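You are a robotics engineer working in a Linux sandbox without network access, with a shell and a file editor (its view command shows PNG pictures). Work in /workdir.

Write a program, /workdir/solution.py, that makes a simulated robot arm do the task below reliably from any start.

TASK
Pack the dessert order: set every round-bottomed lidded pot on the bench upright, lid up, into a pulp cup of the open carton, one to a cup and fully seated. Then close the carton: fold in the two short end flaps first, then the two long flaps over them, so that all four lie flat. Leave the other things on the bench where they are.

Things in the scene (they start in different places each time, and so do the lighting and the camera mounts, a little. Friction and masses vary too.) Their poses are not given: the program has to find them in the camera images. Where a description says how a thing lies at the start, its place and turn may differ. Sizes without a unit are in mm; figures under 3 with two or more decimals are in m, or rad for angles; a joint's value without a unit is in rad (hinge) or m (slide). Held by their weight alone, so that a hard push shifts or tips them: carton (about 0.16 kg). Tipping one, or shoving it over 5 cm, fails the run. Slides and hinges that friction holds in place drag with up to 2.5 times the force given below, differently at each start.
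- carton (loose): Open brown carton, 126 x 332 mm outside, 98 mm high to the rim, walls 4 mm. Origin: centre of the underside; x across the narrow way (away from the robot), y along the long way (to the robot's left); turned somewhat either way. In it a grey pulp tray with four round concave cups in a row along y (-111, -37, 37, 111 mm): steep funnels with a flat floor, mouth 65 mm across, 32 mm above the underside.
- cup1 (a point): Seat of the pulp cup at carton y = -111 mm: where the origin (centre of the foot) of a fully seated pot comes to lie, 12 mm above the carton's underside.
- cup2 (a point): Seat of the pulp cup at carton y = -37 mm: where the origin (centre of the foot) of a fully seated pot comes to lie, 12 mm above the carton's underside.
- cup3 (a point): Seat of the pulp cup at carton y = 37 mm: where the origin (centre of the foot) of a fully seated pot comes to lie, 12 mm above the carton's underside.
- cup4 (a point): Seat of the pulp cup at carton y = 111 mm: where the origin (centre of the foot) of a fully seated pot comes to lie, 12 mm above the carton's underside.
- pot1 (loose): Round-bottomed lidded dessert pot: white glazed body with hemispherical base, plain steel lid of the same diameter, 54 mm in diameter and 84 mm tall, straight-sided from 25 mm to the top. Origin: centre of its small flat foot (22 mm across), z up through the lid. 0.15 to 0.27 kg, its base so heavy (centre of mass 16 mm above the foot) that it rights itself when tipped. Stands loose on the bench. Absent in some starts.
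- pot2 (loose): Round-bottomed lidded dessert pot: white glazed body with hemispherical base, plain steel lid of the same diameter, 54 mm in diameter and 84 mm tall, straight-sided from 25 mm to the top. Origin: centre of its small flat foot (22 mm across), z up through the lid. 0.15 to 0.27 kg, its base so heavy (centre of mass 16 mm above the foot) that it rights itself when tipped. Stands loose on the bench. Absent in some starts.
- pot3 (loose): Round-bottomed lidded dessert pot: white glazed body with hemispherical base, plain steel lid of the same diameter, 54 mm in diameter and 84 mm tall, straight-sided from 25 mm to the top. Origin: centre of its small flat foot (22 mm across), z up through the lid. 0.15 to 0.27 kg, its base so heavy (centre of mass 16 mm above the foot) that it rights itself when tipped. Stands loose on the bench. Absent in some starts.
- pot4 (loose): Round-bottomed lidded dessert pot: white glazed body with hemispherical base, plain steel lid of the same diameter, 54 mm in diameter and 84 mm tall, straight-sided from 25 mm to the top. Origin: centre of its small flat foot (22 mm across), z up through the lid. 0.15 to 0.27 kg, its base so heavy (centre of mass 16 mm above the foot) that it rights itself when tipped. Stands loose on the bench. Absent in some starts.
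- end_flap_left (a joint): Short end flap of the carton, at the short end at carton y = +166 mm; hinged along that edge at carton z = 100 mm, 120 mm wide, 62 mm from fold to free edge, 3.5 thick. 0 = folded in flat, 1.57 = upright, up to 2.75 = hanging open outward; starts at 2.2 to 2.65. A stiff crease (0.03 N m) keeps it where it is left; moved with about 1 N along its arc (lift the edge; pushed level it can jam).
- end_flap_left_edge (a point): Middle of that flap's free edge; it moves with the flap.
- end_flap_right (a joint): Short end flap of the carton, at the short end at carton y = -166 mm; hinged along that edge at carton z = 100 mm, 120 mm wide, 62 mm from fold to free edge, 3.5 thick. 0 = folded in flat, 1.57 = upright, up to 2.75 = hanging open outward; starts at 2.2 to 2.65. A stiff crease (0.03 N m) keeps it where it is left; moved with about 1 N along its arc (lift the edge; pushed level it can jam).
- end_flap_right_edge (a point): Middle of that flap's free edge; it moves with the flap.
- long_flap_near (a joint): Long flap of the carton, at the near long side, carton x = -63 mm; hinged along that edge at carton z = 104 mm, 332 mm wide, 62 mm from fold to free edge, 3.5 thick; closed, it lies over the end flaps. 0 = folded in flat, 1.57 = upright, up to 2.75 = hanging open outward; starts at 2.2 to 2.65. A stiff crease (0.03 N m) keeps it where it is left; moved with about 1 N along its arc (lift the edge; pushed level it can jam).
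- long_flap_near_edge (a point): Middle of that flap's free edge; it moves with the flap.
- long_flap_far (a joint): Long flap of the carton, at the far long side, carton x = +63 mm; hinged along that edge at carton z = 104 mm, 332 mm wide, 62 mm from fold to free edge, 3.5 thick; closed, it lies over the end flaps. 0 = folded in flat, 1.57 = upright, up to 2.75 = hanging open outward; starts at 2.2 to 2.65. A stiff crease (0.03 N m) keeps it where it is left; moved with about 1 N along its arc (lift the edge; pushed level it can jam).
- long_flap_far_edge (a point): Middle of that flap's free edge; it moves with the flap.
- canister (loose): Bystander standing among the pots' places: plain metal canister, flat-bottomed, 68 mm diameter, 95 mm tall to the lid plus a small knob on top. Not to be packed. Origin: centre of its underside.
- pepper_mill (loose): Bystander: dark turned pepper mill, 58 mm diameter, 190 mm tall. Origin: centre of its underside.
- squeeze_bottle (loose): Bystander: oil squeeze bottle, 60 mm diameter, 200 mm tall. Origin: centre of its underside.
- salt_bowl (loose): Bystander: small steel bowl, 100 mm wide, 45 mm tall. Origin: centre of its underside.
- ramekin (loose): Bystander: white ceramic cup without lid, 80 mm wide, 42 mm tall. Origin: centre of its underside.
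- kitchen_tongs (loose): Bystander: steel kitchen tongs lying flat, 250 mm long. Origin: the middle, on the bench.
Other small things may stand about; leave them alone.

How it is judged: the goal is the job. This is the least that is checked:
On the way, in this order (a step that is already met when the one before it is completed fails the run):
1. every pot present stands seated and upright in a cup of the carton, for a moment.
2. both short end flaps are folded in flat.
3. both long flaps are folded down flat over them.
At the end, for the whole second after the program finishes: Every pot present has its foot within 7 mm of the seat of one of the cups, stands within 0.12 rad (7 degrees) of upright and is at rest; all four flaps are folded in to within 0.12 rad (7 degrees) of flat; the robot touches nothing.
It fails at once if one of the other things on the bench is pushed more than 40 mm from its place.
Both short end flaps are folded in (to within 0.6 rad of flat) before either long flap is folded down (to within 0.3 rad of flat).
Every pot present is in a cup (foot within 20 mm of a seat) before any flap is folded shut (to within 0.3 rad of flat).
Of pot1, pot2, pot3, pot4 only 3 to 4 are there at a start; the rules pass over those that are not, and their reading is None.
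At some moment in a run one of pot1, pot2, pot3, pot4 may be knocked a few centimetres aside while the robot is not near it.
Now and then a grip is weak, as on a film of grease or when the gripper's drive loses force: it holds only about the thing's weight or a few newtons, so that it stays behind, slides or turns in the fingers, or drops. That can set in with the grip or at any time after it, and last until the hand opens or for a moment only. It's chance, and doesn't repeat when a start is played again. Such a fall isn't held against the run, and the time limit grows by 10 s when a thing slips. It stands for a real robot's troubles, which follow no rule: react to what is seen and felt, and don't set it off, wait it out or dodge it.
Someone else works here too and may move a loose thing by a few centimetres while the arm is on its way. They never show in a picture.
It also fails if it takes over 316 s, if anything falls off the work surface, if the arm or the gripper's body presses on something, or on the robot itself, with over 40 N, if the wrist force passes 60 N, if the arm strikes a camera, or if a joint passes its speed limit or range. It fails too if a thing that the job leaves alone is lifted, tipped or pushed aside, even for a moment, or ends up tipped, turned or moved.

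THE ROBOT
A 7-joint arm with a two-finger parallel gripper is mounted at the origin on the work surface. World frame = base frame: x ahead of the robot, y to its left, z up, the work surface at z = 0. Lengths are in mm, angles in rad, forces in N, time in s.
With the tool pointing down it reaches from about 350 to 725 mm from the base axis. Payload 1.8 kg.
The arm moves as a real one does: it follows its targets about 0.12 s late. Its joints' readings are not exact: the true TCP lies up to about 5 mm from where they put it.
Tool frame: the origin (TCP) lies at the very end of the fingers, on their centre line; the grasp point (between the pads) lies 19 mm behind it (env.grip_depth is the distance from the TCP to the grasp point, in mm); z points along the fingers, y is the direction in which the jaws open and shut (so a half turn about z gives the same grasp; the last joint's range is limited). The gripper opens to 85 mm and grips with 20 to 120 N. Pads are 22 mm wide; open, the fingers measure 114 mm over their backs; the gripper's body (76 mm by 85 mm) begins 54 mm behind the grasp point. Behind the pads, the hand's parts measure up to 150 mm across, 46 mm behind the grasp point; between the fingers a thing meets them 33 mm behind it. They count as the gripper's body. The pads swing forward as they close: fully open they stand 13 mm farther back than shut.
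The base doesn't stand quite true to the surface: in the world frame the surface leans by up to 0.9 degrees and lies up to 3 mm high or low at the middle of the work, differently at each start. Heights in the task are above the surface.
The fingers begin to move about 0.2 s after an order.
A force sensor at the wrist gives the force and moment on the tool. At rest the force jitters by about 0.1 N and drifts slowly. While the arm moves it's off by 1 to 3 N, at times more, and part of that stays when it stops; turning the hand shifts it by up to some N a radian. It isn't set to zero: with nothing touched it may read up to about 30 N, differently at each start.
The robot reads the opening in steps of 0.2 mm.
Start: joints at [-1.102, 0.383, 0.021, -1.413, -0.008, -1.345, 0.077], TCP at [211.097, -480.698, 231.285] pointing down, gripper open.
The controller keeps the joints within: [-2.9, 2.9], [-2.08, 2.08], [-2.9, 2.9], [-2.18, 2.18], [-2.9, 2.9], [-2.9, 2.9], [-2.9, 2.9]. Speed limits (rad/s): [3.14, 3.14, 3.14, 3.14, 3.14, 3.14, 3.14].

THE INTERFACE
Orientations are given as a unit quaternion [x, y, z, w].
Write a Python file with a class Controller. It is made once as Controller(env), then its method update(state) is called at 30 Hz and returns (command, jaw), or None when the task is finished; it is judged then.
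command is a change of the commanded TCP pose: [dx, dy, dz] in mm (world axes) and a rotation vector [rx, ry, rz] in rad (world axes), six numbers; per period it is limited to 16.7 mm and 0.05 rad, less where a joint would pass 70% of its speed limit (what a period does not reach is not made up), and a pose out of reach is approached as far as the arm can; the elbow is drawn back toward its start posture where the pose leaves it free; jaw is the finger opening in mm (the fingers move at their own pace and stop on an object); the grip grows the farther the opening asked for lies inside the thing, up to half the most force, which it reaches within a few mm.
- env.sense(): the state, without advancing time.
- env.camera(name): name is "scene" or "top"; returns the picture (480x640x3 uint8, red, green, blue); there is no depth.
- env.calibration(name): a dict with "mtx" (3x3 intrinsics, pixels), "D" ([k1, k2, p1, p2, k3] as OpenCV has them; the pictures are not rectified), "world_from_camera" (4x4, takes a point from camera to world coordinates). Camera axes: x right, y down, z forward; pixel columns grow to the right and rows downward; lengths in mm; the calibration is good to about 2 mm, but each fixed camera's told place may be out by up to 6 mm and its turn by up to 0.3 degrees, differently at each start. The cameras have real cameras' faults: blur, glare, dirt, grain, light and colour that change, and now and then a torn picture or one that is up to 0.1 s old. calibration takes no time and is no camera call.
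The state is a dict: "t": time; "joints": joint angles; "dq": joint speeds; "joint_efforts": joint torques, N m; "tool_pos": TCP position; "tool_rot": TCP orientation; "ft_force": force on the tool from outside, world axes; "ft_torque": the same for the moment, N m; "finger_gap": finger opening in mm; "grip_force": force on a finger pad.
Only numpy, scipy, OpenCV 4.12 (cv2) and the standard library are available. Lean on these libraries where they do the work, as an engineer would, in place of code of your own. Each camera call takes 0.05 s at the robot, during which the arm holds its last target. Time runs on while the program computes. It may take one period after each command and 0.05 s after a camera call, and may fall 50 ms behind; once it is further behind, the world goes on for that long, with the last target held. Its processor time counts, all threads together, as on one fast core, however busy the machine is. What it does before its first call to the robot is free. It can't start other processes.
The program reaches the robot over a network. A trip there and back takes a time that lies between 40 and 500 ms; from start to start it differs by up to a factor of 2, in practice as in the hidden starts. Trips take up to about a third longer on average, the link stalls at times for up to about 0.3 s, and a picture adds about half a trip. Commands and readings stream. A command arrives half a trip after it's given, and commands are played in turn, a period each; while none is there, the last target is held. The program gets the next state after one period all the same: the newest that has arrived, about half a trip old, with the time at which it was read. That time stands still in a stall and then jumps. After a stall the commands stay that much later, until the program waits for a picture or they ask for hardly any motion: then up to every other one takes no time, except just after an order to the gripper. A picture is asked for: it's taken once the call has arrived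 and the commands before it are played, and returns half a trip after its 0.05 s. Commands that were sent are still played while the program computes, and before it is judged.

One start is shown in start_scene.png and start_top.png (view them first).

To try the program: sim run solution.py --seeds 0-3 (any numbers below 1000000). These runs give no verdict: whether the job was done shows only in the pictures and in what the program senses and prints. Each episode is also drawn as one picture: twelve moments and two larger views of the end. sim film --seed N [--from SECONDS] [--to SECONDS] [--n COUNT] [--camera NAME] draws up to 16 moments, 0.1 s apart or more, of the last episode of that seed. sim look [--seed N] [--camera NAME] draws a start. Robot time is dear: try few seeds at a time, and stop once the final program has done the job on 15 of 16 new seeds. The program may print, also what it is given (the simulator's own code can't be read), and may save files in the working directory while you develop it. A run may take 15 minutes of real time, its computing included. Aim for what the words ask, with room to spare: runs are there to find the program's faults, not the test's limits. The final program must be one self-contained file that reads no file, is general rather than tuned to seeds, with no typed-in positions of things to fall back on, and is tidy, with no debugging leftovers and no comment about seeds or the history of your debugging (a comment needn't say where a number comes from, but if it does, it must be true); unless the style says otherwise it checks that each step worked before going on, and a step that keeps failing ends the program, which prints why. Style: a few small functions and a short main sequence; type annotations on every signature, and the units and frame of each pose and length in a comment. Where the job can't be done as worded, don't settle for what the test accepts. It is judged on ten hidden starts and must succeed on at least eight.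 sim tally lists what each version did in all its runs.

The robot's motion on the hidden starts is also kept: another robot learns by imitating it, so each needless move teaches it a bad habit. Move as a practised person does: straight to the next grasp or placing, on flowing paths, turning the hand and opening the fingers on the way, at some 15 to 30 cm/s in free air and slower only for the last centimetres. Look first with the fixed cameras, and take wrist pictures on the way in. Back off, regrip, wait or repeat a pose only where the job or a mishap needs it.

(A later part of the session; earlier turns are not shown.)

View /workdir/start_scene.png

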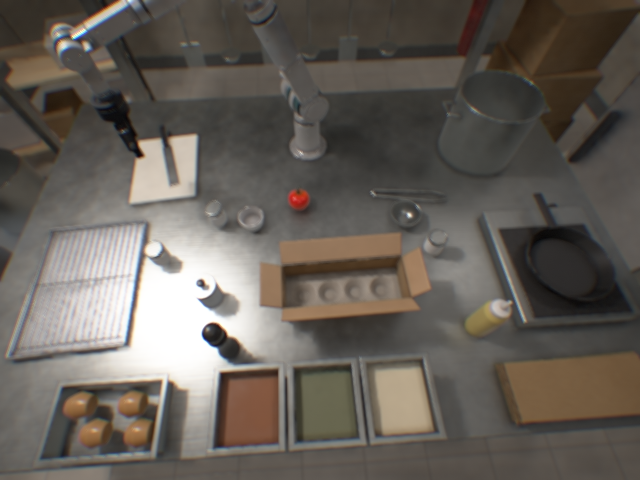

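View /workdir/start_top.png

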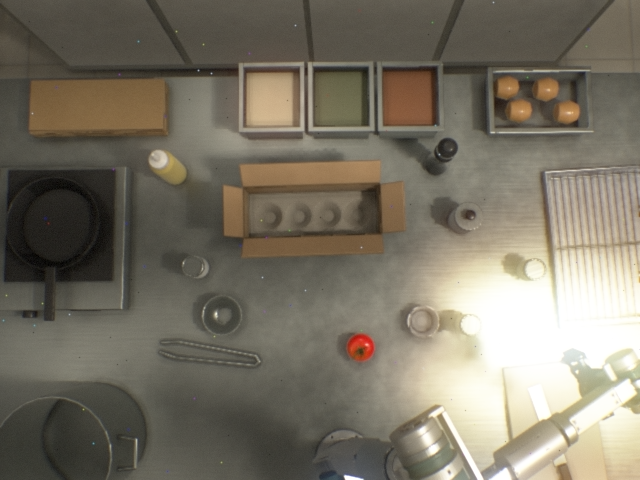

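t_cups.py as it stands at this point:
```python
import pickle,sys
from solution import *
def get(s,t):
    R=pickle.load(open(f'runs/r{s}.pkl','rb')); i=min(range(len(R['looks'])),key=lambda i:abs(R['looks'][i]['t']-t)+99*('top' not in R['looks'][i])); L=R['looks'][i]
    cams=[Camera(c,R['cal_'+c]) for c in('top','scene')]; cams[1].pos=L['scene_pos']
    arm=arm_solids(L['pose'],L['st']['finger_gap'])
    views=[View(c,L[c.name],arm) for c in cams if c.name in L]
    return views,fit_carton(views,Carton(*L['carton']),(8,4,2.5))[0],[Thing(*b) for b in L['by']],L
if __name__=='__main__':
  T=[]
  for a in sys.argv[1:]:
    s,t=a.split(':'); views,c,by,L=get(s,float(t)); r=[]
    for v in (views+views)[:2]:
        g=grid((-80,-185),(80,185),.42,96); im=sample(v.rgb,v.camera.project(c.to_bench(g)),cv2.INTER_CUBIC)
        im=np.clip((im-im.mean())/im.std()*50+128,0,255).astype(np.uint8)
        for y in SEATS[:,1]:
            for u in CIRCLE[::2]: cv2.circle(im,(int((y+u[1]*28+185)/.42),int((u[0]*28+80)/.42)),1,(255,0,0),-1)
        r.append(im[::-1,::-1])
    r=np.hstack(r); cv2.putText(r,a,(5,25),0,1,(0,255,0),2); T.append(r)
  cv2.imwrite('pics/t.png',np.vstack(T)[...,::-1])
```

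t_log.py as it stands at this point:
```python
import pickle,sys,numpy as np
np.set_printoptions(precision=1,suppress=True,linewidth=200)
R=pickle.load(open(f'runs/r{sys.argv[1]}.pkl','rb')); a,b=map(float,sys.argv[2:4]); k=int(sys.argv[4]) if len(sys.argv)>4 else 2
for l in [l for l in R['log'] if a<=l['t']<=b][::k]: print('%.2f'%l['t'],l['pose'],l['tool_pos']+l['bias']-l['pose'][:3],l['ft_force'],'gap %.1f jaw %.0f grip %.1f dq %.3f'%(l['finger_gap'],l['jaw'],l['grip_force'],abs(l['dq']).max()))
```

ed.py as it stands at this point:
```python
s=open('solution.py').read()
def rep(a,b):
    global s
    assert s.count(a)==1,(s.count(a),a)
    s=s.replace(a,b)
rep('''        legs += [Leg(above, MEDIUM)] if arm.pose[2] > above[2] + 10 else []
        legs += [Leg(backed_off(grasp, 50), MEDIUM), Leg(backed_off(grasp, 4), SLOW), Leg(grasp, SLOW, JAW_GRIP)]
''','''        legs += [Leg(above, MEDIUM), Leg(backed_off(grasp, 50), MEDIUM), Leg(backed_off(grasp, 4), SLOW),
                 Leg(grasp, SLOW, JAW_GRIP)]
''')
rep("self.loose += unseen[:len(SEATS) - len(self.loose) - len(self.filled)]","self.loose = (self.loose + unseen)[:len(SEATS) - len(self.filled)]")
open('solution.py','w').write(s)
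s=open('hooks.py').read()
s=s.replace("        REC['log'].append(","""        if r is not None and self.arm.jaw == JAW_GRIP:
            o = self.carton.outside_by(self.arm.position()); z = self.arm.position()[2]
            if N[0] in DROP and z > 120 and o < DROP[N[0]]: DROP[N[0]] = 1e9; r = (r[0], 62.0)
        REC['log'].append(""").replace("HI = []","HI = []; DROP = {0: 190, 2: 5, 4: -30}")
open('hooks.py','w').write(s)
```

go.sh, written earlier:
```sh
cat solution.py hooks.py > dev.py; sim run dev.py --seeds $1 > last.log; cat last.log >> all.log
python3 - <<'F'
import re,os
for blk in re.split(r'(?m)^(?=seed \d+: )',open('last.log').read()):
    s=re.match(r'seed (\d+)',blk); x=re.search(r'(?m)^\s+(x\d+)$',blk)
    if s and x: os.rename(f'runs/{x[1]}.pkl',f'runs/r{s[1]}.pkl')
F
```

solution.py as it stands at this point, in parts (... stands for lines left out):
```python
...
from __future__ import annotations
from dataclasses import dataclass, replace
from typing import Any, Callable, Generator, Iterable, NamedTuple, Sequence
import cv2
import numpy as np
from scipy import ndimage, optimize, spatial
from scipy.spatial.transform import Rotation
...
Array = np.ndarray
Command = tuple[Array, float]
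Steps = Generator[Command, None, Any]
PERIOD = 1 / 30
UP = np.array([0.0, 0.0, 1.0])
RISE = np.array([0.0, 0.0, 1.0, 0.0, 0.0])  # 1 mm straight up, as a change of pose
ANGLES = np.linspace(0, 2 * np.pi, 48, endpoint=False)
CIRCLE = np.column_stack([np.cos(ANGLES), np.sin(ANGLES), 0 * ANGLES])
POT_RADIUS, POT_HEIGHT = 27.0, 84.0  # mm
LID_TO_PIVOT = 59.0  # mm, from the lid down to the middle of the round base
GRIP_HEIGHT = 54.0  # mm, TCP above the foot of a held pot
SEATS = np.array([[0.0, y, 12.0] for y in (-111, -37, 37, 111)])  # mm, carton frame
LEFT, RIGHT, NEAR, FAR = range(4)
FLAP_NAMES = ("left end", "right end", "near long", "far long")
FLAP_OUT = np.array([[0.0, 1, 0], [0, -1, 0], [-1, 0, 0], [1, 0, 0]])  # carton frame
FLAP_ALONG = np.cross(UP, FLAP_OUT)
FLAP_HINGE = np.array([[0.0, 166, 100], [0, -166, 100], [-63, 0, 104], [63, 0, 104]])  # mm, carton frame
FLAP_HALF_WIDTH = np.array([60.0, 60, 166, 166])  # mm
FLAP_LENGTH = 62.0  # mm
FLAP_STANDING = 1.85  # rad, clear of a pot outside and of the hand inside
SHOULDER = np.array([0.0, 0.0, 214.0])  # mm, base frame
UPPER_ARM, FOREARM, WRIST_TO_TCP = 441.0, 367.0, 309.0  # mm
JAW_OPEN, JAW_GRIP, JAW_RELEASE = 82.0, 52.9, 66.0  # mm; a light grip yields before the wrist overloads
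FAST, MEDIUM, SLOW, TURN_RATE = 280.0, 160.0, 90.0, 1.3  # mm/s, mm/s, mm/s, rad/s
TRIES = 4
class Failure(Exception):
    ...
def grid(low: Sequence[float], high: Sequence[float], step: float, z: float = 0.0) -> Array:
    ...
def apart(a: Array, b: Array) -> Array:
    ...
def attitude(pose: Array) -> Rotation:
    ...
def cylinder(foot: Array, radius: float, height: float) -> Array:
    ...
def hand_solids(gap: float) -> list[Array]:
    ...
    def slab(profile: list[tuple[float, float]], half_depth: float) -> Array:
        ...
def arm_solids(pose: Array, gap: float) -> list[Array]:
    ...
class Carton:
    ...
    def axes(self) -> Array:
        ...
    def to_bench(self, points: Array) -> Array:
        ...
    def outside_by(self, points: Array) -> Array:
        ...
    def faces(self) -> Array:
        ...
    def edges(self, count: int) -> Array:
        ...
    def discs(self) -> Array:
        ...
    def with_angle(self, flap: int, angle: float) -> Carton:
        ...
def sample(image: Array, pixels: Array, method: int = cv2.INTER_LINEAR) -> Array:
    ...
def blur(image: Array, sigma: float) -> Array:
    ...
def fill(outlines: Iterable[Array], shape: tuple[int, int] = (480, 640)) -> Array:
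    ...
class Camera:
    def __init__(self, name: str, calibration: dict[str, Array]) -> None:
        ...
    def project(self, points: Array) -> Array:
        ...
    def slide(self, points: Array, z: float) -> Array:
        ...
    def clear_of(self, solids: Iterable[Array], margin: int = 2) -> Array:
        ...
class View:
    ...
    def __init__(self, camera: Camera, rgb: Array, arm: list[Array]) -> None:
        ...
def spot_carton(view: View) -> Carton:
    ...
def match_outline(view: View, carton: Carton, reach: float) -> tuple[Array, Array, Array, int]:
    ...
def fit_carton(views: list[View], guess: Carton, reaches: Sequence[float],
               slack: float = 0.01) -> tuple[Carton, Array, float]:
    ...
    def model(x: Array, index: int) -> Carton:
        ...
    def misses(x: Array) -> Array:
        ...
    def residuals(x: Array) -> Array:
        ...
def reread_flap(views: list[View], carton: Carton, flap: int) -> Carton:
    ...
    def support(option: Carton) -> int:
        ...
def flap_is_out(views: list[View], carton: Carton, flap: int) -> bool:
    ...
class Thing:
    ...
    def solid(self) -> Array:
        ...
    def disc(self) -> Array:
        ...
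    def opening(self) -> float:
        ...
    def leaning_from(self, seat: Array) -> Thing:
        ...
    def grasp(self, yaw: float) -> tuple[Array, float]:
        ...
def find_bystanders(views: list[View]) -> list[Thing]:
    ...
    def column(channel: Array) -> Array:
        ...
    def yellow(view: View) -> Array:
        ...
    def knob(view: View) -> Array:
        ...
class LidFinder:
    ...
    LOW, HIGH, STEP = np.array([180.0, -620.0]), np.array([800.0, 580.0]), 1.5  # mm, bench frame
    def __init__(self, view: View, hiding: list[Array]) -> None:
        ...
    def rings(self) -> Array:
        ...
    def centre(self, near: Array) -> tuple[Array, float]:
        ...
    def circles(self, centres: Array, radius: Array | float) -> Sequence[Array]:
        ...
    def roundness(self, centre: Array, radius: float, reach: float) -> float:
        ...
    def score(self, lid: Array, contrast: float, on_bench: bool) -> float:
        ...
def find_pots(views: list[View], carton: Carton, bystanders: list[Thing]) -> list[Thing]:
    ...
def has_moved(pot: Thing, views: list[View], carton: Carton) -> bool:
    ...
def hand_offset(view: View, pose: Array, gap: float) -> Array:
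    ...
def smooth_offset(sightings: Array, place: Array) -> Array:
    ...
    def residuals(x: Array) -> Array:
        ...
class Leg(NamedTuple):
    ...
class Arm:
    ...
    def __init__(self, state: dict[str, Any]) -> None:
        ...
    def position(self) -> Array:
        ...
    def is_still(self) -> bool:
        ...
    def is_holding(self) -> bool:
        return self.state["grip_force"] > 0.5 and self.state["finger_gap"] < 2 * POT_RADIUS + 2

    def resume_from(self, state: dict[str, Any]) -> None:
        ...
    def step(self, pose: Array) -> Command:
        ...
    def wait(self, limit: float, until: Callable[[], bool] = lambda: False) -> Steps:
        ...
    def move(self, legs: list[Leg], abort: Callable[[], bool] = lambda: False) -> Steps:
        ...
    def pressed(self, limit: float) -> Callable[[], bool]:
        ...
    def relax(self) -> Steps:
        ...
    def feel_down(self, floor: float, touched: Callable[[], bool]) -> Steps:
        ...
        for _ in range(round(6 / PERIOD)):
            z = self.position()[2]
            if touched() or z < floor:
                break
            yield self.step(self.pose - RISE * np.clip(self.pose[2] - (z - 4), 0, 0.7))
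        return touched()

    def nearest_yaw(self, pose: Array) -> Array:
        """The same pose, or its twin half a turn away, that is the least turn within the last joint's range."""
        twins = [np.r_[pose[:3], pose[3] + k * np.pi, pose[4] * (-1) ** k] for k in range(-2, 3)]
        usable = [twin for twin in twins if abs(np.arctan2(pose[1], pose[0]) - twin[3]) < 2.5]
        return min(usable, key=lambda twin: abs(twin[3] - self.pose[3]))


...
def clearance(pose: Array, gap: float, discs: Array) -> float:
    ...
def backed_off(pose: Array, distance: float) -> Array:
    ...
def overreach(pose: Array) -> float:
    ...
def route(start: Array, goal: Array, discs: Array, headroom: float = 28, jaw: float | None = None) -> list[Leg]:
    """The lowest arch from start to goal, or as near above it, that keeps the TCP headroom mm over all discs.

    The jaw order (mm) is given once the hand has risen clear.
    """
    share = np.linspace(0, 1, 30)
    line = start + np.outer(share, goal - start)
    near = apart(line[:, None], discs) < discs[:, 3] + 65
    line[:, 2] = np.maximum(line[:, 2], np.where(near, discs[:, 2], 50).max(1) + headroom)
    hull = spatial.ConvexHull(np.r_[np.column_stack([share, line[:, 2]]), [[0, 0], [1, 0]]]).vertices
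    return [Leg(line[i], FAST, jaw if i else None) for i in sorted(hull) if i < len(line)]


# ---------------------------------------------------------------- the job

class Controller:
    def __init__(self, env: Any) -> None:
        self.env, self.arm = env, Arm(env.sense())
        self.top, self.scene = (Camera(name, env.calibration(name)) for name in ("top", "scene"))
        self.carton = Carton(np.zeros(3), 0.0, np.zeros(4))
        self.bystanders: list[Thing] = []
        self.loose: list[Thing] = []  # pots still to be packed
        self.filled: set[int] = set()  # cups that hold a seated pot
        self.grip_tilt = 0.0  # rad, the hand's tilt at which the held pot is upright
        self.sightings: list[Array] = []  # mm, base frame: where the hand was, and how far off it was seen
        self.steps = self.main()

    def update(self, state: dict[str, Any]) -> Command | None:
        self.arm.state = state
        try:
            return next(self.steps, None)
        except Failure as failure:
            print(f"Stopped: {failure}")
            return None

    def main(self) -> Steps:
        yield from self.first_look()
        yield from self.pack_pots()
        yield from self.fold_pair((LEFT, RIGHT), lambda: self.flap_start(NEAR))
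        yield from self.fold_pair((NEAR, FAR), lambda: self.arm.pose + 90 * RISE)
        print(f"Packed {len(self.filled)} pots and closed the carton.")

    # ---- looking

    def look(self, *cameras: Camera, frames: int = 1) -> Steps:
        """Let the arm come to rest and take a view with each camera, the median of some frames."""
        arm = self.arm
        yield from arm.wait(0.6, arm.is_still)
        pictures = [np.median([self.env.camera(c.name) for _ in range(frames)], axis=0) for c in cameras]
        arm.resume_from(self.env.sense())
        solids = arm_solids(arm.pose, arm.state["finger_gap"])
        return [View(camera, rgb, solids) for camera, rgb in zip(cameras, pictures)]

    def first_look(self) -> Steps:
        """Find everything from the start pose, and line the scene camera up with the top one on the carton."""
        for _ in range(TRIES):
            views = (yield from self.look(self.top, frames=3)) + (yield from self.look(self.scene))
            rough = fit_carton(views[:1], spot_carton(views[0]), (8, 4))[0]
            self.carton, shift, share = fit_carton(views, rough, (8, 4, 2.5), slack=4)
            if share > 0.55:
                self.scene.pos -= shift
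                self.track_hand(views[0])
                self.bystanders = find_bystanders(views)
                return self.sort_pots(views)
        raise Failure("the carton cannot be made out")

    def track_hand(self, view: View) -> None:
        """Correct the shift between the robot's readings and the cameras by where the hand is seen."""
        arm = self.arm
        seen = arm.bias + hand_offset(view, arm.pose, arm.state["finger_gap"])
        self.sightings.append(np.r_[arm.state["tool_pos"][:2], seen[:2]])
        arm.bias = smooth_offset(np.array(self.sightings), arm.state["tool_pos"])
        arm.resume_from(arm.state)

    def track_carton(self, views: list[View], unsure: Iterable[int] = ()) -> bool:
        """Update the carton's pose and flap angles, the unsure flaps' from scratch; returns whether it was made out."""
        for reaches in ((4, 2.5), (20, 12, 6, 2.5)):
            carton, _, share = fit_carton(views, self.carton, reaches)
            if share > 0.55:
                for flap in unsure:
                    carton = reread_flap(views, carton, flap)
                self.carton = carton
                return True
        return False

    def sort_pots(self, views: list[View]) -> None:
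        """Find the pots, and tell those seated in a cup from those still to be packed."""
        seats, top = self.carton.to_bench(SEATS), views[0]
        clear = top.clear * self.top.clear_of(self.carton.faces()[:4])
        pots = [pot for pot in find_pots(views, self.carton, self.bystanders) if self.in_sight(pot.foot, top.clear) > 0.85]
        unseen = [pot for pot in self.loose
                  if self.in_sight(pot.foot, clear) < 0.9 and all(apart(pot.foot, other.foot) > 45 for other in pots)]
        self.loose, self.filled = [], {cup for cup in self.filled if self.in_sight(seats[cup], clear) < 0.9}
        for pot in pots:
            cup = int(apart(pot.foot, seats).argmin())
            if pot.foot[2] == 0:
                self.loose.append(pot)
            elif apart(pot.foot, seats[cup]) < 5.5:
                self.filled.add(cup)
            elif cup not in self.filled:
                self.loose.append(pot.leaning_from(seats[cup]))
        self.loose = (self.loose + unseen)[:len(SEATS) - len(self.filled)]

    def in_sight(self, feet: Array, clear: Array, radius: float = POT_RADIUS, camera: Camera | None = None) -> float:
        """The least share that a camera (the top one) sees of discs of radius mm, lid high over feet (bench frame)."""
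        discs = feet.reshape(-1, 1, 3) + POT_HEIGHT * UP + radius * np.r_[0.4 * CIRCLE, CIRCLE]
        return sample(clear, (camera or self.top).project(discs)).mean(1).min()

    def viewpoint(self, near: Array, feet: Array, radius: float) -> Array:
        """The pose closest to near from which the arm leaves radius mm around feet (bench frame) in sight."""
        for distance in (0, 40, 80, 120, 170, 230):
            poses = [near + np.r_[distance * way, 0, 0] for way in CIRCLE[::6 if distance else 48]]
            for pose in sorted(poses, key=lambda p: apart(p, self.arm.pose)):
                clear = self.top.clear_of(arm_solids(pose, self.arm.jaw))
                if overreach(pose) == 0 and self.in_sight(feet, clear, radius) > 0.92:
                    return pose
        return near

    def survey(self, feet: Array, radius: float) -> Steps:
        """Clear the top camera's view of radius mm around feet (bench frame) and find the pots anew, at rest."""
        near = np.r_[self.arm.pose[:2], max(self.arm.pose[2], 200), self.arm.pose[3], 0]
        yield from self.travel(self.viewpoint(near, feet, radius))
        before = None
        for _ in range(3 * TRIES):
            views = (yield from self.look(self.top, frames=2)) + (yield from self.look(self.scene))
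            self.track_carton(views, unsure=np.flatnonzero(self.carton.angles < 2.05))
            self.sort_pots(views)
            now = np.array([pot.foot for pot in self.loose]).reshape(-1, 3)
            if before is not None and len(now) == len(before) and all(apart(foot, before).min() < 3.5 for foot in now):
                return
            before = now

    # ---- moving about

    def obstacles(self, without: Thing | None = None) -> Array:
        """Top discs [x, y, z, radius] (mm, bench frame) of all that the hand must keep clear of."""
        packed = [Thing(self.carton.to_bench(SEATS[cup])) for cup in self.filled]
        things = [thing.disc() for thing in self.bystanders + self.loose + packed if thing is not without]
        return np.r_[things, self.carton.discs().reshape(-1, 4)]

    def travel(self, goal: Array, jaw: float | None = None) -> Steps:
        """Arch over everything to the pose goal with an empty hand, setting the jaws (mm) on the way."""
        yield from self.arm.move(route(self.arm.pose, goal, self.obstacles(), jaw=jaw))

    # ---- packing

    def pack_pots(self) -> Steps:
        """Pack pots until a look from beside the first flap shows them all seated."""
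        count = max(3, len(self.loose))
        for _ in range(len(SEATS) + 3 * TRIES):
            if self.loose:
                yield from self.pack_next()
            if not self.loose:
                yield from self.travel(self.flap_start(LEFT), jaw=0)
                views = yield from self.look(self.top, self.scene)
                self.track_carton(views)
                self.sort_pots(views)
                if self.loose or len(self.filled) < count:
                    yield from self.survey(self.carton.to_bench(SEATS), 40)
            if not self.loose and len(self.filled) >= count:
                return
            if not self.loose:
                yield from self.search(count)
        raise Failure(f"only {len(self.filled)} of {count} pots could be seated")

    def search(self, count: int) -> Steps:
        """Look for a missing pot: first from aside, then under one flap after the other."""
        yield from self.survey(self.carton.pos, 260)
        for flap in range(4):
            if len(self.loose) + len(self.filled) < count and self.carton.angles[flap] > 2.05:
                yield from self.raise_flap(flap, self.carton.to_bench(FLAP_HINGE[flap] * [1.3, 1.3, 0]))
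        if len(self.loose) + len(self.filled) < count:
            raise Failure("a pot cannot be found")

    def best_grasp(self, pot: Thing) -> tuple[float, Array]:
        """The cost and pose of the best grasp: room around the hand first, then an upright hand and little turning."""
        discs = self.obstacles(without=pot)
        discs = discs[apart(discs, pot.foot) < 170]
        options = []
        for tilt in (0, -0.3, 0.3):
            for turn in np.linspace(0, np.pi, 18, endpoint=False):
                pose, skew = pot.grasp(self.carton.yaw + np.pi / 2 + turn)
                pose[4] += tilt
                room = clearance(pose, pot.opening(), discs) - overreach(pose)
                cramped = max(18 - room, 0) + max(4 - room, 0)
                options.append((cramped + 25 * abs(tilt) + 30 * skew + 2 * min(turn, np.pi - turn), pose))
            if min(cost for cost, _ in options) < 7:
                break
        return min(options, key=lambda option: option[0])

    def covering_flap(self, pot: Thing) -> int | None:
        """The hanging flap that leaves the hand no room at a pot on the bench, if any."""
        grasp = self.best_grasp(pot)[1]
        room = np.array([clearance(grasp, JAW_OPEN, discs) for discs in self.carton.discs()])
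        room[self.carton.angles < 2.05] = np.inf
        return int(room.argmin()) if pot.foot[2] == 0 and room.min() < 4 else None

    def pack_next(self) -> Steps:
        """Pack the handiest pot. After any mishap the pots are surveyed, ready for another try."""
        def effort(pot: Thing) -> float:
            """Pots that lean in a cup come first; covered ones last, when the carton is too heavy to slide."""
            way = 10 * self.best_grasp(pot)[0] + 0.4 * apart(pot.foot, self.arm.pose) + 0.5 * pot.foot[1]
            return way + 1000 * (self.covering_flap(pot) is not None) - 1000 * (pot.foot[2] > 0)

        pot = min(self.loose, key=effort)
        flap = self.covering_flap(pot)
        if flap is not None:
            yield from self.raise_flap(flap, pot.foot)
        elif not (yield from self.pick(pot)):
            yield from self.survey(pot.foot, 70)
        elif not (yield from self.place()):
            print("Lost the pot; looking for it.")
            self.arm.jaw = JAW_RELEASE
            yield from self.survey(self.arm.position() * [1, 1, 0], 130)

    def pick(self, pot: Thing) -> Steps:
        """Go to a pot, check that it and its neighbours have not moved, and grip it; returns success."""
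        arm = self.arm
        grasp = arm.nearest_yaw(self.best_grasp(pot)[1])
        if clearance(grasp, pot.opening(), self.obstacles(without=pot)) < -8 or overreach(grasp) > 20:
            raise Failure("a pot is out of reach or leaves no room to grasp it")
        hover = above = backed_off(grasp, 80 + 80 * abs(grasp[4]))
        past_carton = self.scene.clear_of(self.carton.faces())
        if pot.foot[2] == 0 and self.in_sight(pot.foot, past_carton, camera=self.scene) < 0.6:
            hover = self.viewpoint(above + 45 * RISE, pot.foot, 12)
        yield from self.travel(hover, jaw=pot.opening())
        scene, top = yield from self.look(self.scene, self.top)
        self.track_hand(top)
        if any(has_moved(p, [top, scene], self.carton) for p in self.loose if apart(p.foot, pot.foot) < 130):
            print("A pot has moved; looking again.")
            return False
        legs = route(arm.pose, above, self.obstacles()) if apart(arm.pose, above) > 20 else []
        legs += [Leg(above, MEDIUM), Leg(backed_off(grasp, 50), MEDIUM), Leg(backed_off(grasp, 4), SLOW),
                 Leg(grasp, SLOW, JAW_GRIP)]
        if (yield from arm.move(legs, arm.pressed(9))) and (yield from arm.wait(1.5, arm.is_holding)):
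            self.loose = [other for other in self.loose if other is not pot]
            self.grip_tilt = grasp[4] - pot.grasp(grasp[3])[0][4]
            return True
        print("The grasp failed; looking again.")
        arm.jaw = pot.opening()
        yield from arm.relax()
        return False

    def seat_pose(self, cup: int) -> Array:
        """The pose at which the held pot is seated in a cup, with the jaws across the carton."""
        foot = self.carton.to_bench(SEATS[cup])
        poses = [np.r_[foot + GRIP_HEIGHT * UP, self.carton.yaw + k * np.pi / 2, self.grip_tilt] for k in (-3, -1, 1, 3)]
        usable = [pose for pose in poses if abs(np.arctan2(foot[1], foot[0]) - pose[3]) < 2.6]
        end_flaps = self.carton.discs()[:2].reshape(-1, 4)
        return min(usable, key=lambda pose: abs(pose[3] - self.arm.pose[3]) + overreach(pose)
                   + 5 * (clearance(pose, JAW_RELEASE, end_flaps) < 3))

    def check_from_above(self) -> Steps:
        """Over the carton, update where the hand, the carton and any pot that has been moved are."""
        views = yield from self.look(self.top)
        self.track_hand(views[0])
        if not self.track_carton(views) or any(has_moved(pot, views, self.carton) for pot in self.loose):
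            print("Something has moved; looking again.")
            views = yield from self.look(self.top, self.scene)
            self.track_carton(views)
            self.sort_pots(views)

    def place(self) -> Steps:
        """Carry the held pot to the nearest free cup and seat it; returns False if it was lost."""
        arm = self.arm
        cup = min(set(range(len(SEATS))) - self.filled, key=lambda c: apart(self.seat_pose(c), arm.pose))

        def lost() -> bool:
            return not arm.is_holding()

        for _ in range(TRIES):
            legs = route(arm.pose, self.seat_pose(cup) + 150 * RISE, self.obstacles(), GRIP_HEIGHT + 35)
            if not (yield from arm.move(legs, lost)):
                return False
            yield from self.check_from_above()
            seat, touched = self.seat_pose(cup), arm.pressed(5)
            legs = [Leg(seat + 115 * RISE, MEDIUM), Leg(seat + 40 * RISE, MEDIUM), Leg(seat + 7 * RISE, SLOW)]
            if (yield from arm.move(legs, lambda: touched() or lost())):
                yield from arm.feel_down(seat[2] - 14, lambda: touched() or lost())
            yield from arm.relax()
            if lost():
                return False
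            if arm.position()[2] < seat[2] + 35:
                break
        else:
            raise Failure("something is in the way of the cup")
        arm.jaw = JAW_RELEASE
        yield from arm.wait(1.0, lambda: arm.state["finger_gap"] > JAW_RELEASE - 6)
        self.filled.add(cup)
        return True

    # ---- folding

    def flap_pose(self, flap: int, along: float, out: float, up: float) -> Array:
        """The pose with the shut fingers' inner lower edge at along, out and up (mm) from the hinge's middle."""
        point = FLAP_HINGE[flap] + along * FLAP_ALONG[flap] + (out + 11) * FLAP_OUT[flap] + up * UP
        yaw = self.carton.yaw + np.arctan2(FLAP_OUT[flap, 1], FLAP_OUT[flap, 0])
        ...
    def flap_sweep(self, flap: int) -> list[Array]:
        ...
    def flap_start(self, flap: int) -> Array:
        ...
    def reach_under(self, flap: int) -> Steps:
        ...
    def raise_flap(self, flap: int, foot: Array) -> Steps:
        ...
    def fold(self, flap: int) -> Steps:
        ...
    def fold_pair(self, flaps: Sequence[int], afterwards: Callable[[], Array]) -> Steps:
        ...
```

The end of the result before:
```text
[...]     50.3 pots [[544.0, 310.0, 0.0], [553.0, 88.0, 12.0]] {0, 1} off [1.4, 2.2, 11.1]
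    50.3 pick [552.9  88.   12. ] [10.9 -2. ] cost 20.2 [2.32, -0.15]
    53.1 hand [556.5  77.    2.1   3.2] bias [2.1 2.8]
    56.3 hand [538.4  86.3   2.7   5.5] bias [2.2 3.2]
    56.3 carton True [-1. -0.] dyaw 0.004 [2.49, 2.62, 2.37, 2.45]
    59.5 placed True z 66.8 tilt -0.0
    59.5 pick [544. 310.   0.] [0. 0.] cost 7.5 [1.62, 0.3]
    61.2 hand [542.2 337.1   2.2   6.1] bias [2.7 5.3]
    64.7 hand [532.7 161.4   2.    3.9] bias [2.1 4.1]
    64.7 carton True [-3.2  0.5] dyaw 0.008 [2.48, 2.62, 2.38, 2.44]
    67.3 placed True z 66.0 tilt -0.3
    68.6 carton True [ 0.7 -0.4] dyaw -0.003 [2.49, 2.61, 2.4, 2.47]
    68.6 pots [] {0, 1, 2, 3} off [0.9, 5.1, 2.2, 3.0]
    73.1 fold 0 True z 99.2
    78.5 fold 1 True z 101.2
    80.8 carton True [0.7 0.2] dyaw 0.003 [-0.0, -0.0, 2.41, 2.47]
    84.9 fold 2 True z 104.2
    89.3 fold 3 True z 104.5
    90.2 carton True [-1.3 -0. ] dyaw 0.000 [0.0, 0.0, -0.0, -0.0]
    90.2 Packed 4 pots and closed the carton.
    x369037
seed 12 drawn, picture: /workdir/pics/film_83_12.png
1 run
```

```bash
cd /workdir && OMP_NUM_THREADS=1 python3 t_cups.py 9:46.7 9:57.6 12:68.6 12:80.8; python3 t_log.py 12 46.6 49.2 4
```

View /workdir/pics/t.png

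```text
46.60 [552.5  91.9 131.7  -2.   -0.1] [ 0.7  2.1 13.4] [ 2.   8.6 -0.8] gap 73.9 jaw 74 grip 0.0 dq 0.027
46.73 [551.9  90.4 113.7  -2.   -0.1] [ 0.9  2.2 24.7] [ 1.9  9.2 -2.1] gap 73.9 jaw 74 grip 0.0 dq 0.216
46.75 [551.5  89.6  99.3  -2.   -0.1] [ 1.3  2.7 37.5] [ 2.2  9.5 -1.8] gap 73.9 jaw 74 grip 0.0 dq 0.237
47.00 [551.2  88.9  87.2  -2.   -0.1] [ 0.5  0.9 30.8] [ 1.8  8.5 -1.7] gap 73.9 jaw 74 grip 0.0 dq 0.042
47.09 [550.8  88.2  75.3  -2.   -0.1] [ 1.7  0.9 39.3] [ 2.4  8.2 -0.9] gap 73.9 jaw 74 grip 0.0 dq 0.194
47.27 [550.5  87.7  65.3  -2.   -0.1] [ 0.8  1.  31.9] [ 1.7 10.  -2.6] gap 73.9 jaw 53 grip 0.0 dq 0.219
47.38 [550.4  87.4  61.3  -2.   -0.1] [ 0.5  0.6 25.3] [ 2.8  8.7 -2.3] gap 73.9 jaw 53 grip 0.0 dq 0.211
47.53 [550.4  87.4  60.9  -2.   -0.1] [ 0.2 -0.2 12.4] [ 2.1  7.5 -2.1] gap 73.9 jaw 53 grip 0.0 dq 0.187
47.67 [550.4  87.4  60.9  -2.   -0.1] [-0.2 -0.7  3.5] [ 2.3  8.3 -1.2] gap 73.9 jaw 53 grip 0.0 dq 0.104
47.74 [550.4  87.4  60.9  -2.   -0.1] [-0.2 -0.9  1.1] [ 2.5  8.5 -2.3] gap 69.4 jaw 53 grip 0.0 dq 0.054
47.92 [550.4  87.4  60.9  -2.   -0.1] [ 0.2 -1.1  1.1] [2.1 8.9 7.5] gap 58.2 jaw 53 grip 60.2 dq 0.024
48.07 [550.4  87.4  60.9  -2.   -0.1] [ 0.2 -0.9  1.1] [2.6 8.9 5.9] gap 58.2 jaw 53 grip 59.7 dq 0.005
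48.16 [550.4  87.4  60.9  -2.   -0.1] [ 0.2 -1.   1.1] [2.5 8.8 6. ] gap 58.2 jaw 53 grip 59.8 dq 0.002
48.33 [550.4  87.4  60.9  -2.   -0.1] [ 0.2 -1.1  1.2] [2.4 9.1 6.2] gap 58.2 jaw 53 grip 59.9 dq 0.003
48.47 [550.4  87.4  60.9  -2.   -0.1] [ 0.2 -1.1  1.2] [2.5 8.9 6. ] gap 58.2 jaw 53 grip 59.9 dq 0.004
48.60 [550.4  87.4  60.9  -2.   -0.1] [ 0.2 -1.   1.1] [2.4 9.  6. ] gap 58.2 jaw 53 grip 59.8 dq 0.002
48.73 [550.4  87.4  60.9  -2.   -0.1] [ 0.2 -1.1  1.2] [2.4 9.  6.1] gap 58.2 jaw 53 grip 59.8 dq 0.002
48.87 [550.4  87.4  60.9  -2.   -0.1] [ 0.1 -1.1  1.1] [2.4 8.9 6. ] gap 58.2 jaw 53 grip 59.8 dq 0.003
49.00 [550.6  86.4  63.1  -2.   -0.1] [ 0.  0. -1.] [2.4 9.  6. ] gap 58.2 jaw 74 grip 59.8 dq 0.001
49.13 [550.6  86.4  68.7  -2.   -0.1] [-0.  -0.1 -6.6] [2.4 9.1 6. ] gap 58.2 jaw 74 grip 59.8 dq 0.003
```

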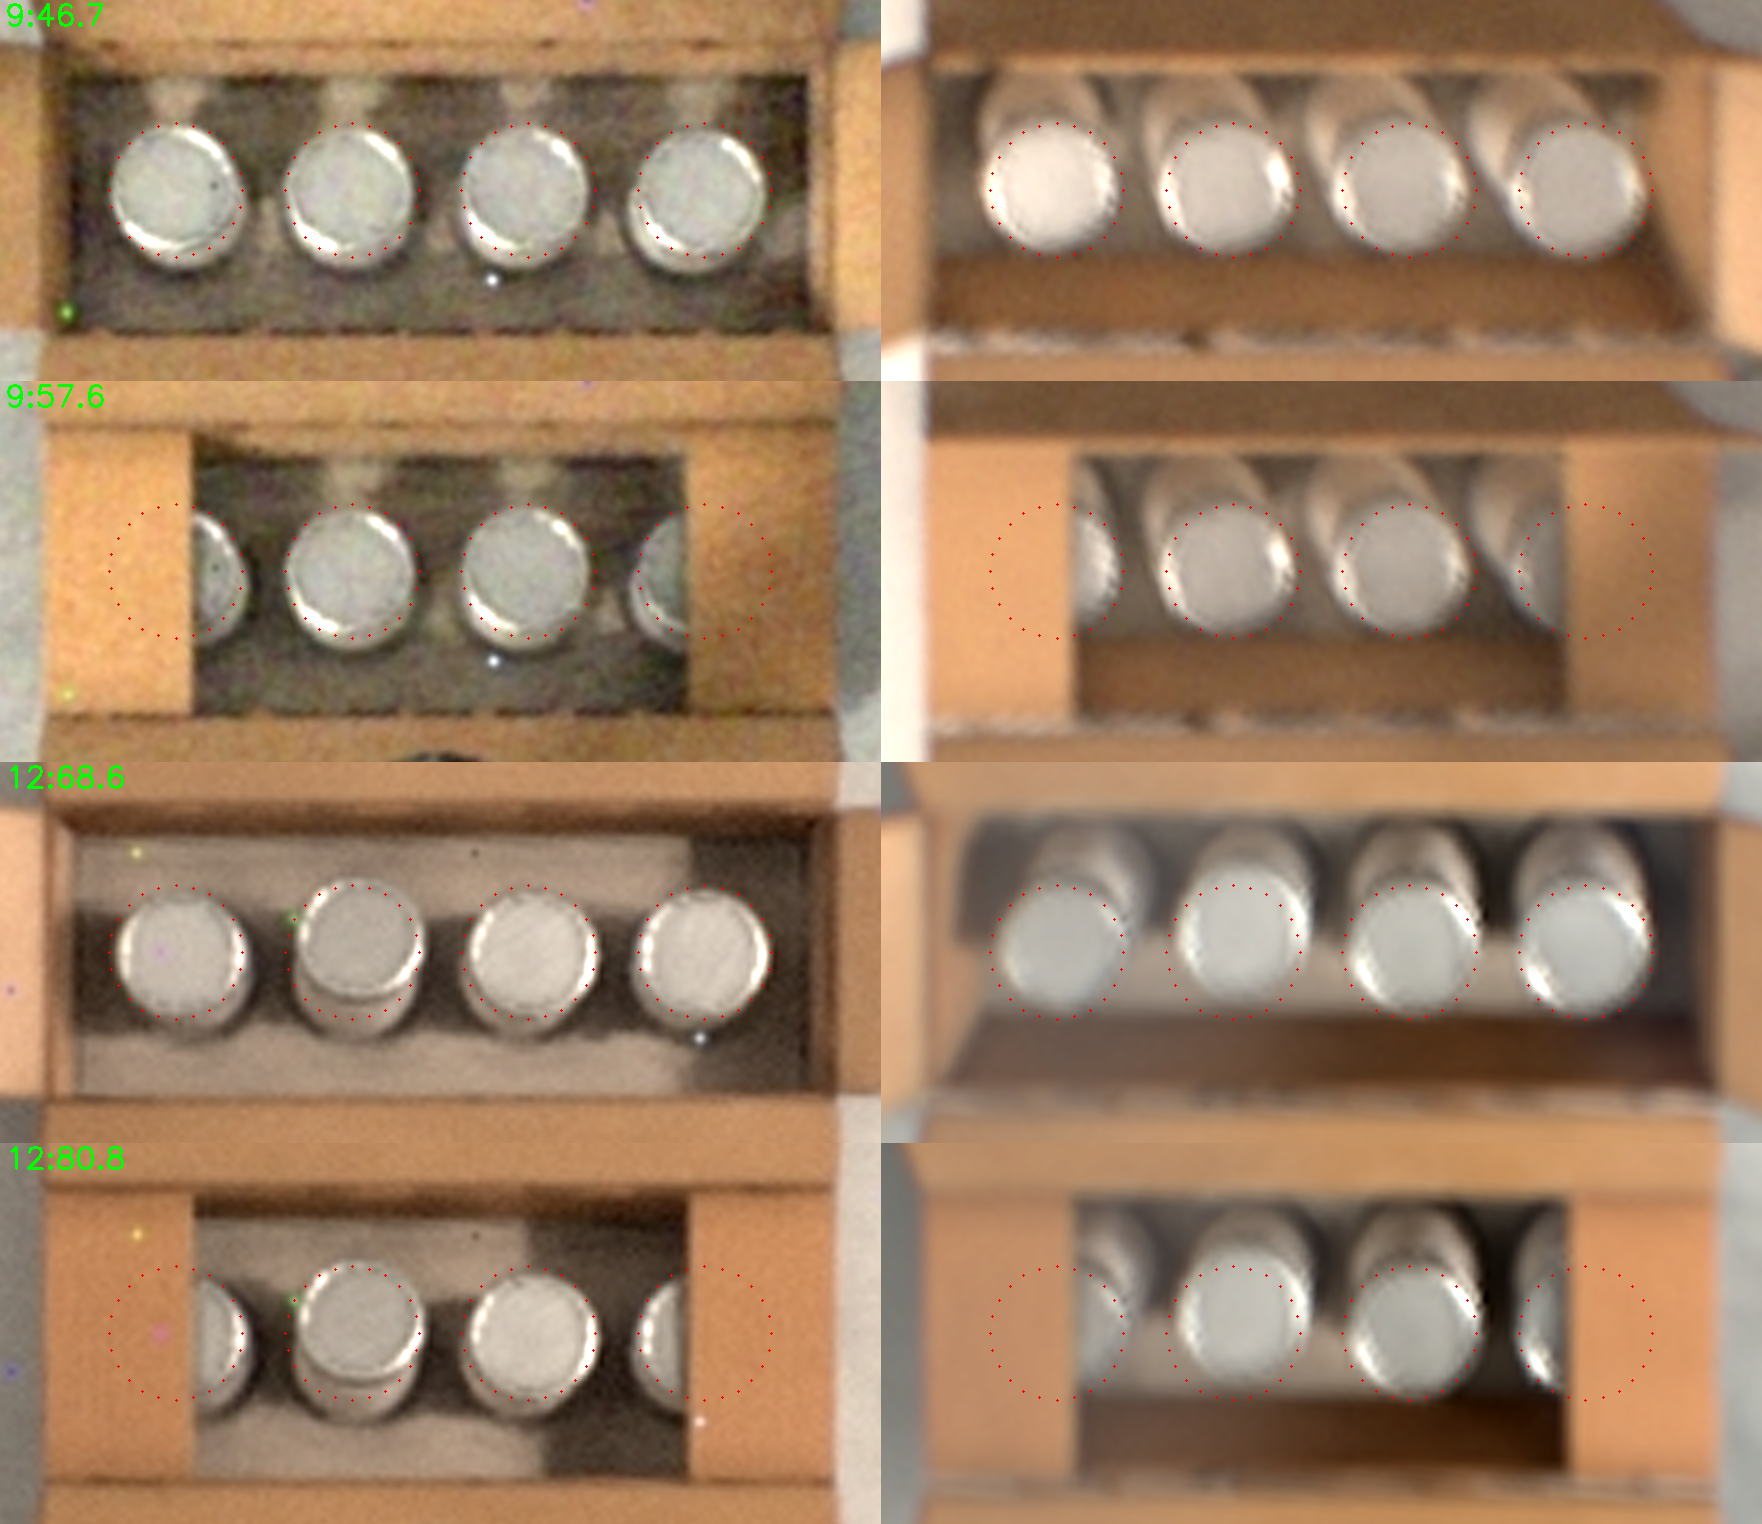

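```bash
cd /workdir && cat > ed.py <<'F'
s=open('solution.py').read()
def rep(a,b):
    global s
    assert s.count(a)==1,(s.count(a),a)
    s=s.replace(a,b)
def cut(a,b,new):
    global s
    i=s.index(a); j=s.index(b,i); s=s[:i]+new+s[j:]
rep("< 2 * POT_RADIUS + 2","< 2 * POT_RADIUS + 8")
rep('''        self.grip_tilt = 0.0''','''        self.placed: set[int] = set()  # cups in which a pot was set down, rather than dropped
        self.vacated: list[Array] = []  # poses at which pots were taken from the bench
        self.grip_tilt = 0.0''')
rep("elif apart(pot.foot, seats[cup]) < 5.5:","elif apart(pot.foot, seats[cup]) < (5.5 if cup in self.placed else 3.5):")
cut("        elif not (yield from self.place()):","    def pick(",'''        else:
            packed = yield from (self.place() if pot.foot[2] == 0 else self.stand_on_bench())
            if not self.arm.is_holding():
                print("Lost the pot; looking for it.")
            yield from self.arm.let_go()
            if not packed:
                yield from self.survey(self.arm.position() * [1, 1, 0], 130)

''')
rep('''            self.grip_tilt = grasp''','''            self.vacated += [grasp] if pot.foot[2] == 0 else []
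            self.grip_tilt = grasp''')
cut("    def place(self)","    # ---- folding",'''    def carry(self, goal: Array) -> Steps:
        """Arch over everything with the held pot to the pose goal; returns False if it is lost on the way."""
        legs = route(self.arm.pose, goal, self.obstacles(), GRIP_HEIGHT + 35)
        return (yield from self.arm.move(legs, lambda: not self.arm.is_holding()))

    def place(self) -> Steps:
        """Carry the held pot to the nearest free cup and seat it; returns False if it is lost."""
        arm = self.arm
        cup = min(set(range(len(SEATS))) - self.filled, key=lambda c: apart(self.seat_pose(c), arm.pose))
        for _ in range(TRIES):
            if not (yield from self.carry(self.seat_pose(cup) + 150 * RISE)):
                return False
            yield from self.check_from_above()
            seat = self.seat_pose(cup)
            yield from arm.set_down(seat)
            if not arm.is_holding():
                return False
            if arm.position()[2] < seat[2] + 35:
                self.filled.add(cup)
                self.placed.add(cup)
                return True
        raise Failure("something is in the way of the cup")

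    def stand_on_bench(self) -> Steps:
        """Set a pot that leaned in its cup down where one stood before, so that it rights itself."""
        def cost(pose: Array) -> float:
            return apart(pose, self.arm.pose) + 30 * max(18 - clearance(pose, JAW_OPEN, discs) + overreach(pose), 0)

        print("A pot leans in its cup; standing it on the bench to take it afresh.")
        discs = self.obstacles()
        spot = min((np.r_[self.arm.nearest_yaw(pose)[:4], self.grip_tilt] for pose in self.vacated), key=cost)
        if (yield from self.carry(spot + 115 * RISE)):
            yield from self.arm.set_down(spot)

''')
rep('''    def nearest_yaw(''','''    def set_down(self, goal: Array) -> Steps:
        """Lower the held pot from above the pose goal until it rests on something, or is lost."""
        touched = self.pressed(5)

        def done() -> bool:
            return touched() or not self.is_holding()

        legs = [Leg(goal + 115 * RISE, MEDIUM), Leg(goal + 40 * RISE, MEDIUM), Leg(goal + 7 * RISE, SLOW)]
        if (yield from self.move(legs, done)):
            yield from self.feel_down(goal[2] - 14, done)
        yield from self.relax()

    def let_go(self) -> Steps:
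        self.jaw = JAW_RELEASE
        yield from self.wait(1.0, lambda: self.state["finger_gap"] > JAW_RELEASE - 6)

    def nearest_yaw(''')
open('solution.py','w').write(s)
F
python3 ed.py; bash go.sh 12; cat last.log
```

```text
seed 12: ran (127.48 s, 4.38 s of it while the program computed)
  peaks (forces smoothed over 0.04 s; joint_speed as a share of its limit): {'wrist_N': 16.61, 'joint_speed': 0.6}; upsets: ['pot2 knocked at 15.7 s']
  printed:
    0.0 hand [ 215.1 -477.9   -2.     2.1] bias [-2.   2.1]
    0.0 pots [[413.0, -313.0, 0.0], [321.0, -340.0, 0.0], [504.0, -253.0, 0.0], [471.0, 300.0, 0.0]] set() off []
    0.0 pick [ 321. -340.    0.] [0. 0.] cost 0.7 [4.39, 0.0]
    2.2 hand [ 319.3 -344.7    7.5   -1.8] bias [-1.3 -0.9]
    5.4 placed False z 211.7 tilt 0.0
    5.4 Lost the pot; looking for it.
    6.7 carton True [0.9 0.1] dyaw 0.008 [2.5, 2.62, 2.39, 2.29]
    6.7 pots [[413.0, -313.0, 0.0], [450.0, -194.0, 0.0], [504.0, -253.0, 0.0], [472.0, 300.0, 0.0]] set() off []
    6.7 carton True [0.1 0. ] dyaw 0.000 [2.5, 2.61, 2.39, 2.29]
    6.7 pots [[413.0, -313.0, 0.0], [450.0, -194.0, 0.0], [504.0, -253.0, 0.0], [472.0, 298.0, 0.0]] set() off []
    6.7 pick [ 504.5 -253.     0. ] [0. 0.] cost 0.0 [1.61, 0.0]
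    9.6 hand [ 506.3 -252.4    1.7    5. ] bias [1.5 2.8]
    13.1 hand [553.7 -69.4   0.1   2.2] bias [0.6 2.3]
    13.1 carton True [-0.   0.1] dyaw 0.000 [2.49, 2.59, 2.4, 2.29]
    13.1   moved? [ 450.5 -194.5    0. ] False 0.67 0.53
    15.6 placed True z 65.5 tilt 0.0
    15.9 pick [ 413. -313.    0.] [0. 0.] cost 0.7 [1.96, 0.0]
    18.0 hand [ 413.8 -312.7    0.6    0.9] bias [0.6 1.7]
    18.0   moved? [ 450.5 -194.5    0. ] True 0.34 0.49
    18.0 A pot has moved; looking again.
    19.6 carton True [ 0.3 -0.1] dyaw -0.001 [2.5, 2.6, 2.39, 2.28]
    19.6 pots [[414.0, -313.0, 0.0], [449.0, -193.0, 0.0], [543.0, 310.0, 0.0]] {0} off [0.4]
    19.6 carton True [-0.  -0.1] dyaw 0.000 [2.5, 2.6, 2.39, 2.29]
    19.6 pots [[414.0, -313.0, 0.0], [449.0, -193.0, 0.0], [543.0, 310.0, 0.0]] {0} off [0.5]
    19.6 pick [ 413.5 -313.     0. ] [0. 0.] cost 0.7 [1.96, 0.0]
    21.7 hand [ 412.5 -315.8    0.6    1.7] bias [0.6 1.7]
    25.1 placed False z 225.9 tilt 0.0
    25.1 Lost the pot; looking for it.
    26.1 carton True [-0.7  5.7] dyaw -0.004 [2.51, 2.6, 2.38, 2.3]
    26.1 pots [[449.0, -193.0, 0.0], [544.0, 311.0, 0.0], [577.0, 11.0, 12.0]] {0} off [1.0, 25.3]
    26.8 carton True [-0.1 -0. ] dyaw 0.000 [2.51, 2.61, 2.38, 2.3]
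    26.8 pots [[449.0, -194.0, 0.0], [543.0, 309.0, 0.0], [577.0, 11.0, 12.0]] {0} off [0.0, 25.3]
    26.8 pick [577.3  11.2  12. ] [24.9 -4. ] cost 33.4 [3.35, -0.42]
    29.4 hand [607.9  19.8   1.3   0.3] bias [1.1 1.3]
    29.4   moved? [577.3  11.2  12. ] False 0.51 0.43
    31.6 A pot leans in its cup; standing it on the bench to take it afresh.
    38.3 carton True [ 0.2 -0.1] dyaw -0.001 [2.52, 2.61, 2.39, 2.29]
    38.3 pots [[490.0, -262.0, 0.0], [450.0, -194.0, 0.0], [544.0, 310.0, 0.0]] {0} off [1.0]
    38.3 carton True [0.1 0. ] dyaw 0.000 [2.52, 2.61, 2.39, 2.28]
    38.3 pots [[490.0, -262.0, 0.0], [450.0, -194.0, 0.0], [544.0, 310.0, 0.0]] {0} off [1.0]
    38.3 pick [ 490.  -261.5    0. ] [0. 0.] cost 0.7 [1.95, 0.0]
    40.6 hand [ 488.9 -263.3    0.3    5. ] bias [0.6 1.6]
    44.4 hand [551.1  13.3   2.    4.4] bias [1.2 2.3]
    44.4 carton True [-0.3  0.3] dyaw 0.001 [2.49, 2.61, 2.38, 2.29]
    44.4   moved? [ 450. -194.    0.] False 0.61 0.51
    47.0 placed True z 64.8 tilt 0.0
    47.5 pick [ 450. -194.    0.] [0. 0.] cost 4.5 [3.7, 0.0]
    49.4 hand [ 449.5 -195.8   -0.9    0.9] bias [0.6 1.8]
    53.9 hand [549.1  87.6   2.7   1.8] bias [1.6 1.9]
    53.9 carton True [-1.6 -1.1] dyaw 0.006 [2.48, 2.61, 2.38, 2.3]
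    54.1 placed False z 216.6 tilt 0.0
    54.1 Lost the pot; looking for it.
    55.0 carton True [ 0.9 -0.3] dyaw -0.003 [2.51, 2.61, 2.39, 2.29]
    55.0 pots [[548.0, 9.0, 12.0], [537.0, 83.0, 12.0], [544.0, 310.0, 0.0]] {0} off [6.5, 1.3, 13.0]
    55.0 carton True [ 0.  -0.1] dyaw -0.000 [2.52, 2.61, 2.4, 2.28]
    55.0 pots [[548.0, 9.0, 12.0], [537.0, 83.0, 12.0], [544.0, 310.0, 0.0]] {0} off [6.5, 1.3, 13.0]
    55.0 pick [548.    8.7  12. ] [-3.7 -5.3] cost 11.6 [4.05, 0.11]
    57.6 hand [542.3   2.3   2.4   1.2] bias [1.6 1.6]
    59.1 A pot leans in its cup; standing it on the bench to take it afresh.
    65.2 carton True [-0.5 -0.1] dyaw 0.001 [2.51, 2.62, 2.39, 2.29]
    65.2 pots [[503.0, -252.0, 0.0], [537.0, 84.0, 12.0], [543.0, 310.0, 0.0]] {0} off [1.0, 12.4]
    65.2 carton True [-0.1  0. ] dyaw -0.000 [2.51, 2.62, 2.38, 2.29]
    65.2 pots [[503.0, -252.0, 0.0], [537.0, 84.0, 12.0], [543.0, 310.0, 0.0]] {0} off [1.0, 12.4]
    65.2 pick [536.6  84.1  12. ] [-11.8  -3.9] cost 4.9 [3.18, 0.2]
    68.7 hand [521.6  80.5  -0.6   4.5] bias [1.5 2.1]
    70.5 A pot leans in its cup; standing it on the bench to take it afresh.
    77.0 carton True [-0.   0.1] dyaw 0.000 [2.51, 2.62, 2.38, 2.3]
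    77.0 pots [[412.0, -308.0, 0.0], [503.0, -252.0, 0.0], [544.0, 310.0, 0.0]] {0} off [1.0]
    77.0 carton True [ 0.1 -0.1] dyaw 0.000 [2.51, 2.62, 2.38, 2.29]
    77.0 pots [[412.0, -308.0, 0.0], [503.0, -252.0, 0.0], [543.0, 310.0, 0.0]] {0} off [1.0]
    77.0 pick [ 412.5 -308.5    0. ] [0. 0.] cost 0.3 [1.78, 0.0]
    79.5 hand [ 410.7 -311.4   -0.7    1.4] bias [0.2 1.5]
    83.5 hand [551.   10.7   2.3   2.9] bias [1.6 2.1]
    83.5 carton True [-0.4  0.2] dyaw 0.001 [2.49, 2.62, 2.37, 2.3]
    85.8 placed True z 65.0 tilt 0.0
    86.2 pick [ 503. -252.    0.] [0. 0.] cost 0.0 [1.61, 0.0]
    87.9 hand [ 501.9 -251.1    0.1    3.6] bias [0.6 1.6]
    92.2 hand [547.3  85.6   2.    3.7] bias [1.8 2.8]
    92.2 carton True [-0.   0.1] dyaw 0.001 [2.48, 2.61, 2.37, 2.3]
    94.6 placed True z 64.0 tilt 0.0
    95.0 pick [543.  310.5   0. ] [0. 0.] cost 7.5 [1.61, 0.3]
    96.7 hand [540.8 336.9   2.5   5. ] bias [2.5 4.4]
    100.4 hand [541.3 160.5   2.5   3. ] bias [2.1 3.4]
    100.4 carton True [0.9 0.1] dyaw -0.002 [2.49, 2.62, 2.39, 2.28]
    102.7 placed True z 67.3 tilt -0.3
    104.4 carton True [-0.4 -0.3] dyaw -0.000 [2.5, 2.61, 2.39, 2.29]
    104.4 pots [] {0, 1, 2, 3} off [1.1, 2.2, 1.2, 2.1]
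    108.6 fold 0 True z 99.2
    113.7 fold 1 True z 101.2
    116.0 carton True [0.9 0.3] dyaw 0.004 [-0.0, 0.0, 2.4, 2.27]
    120.3 fold 2 True z 104.3
    124.7 fold 3 True z 104.6
    125.5 carton True [-1.1 -0.1] dyaw 0.001 [0.0, 0.0, -0.0, -0.0]
    125.5 Packed 4 pots and closed the carton.
    x369037
seed 12 drawn, picture: /workdir/pics/film_84_12.png
1 run
```

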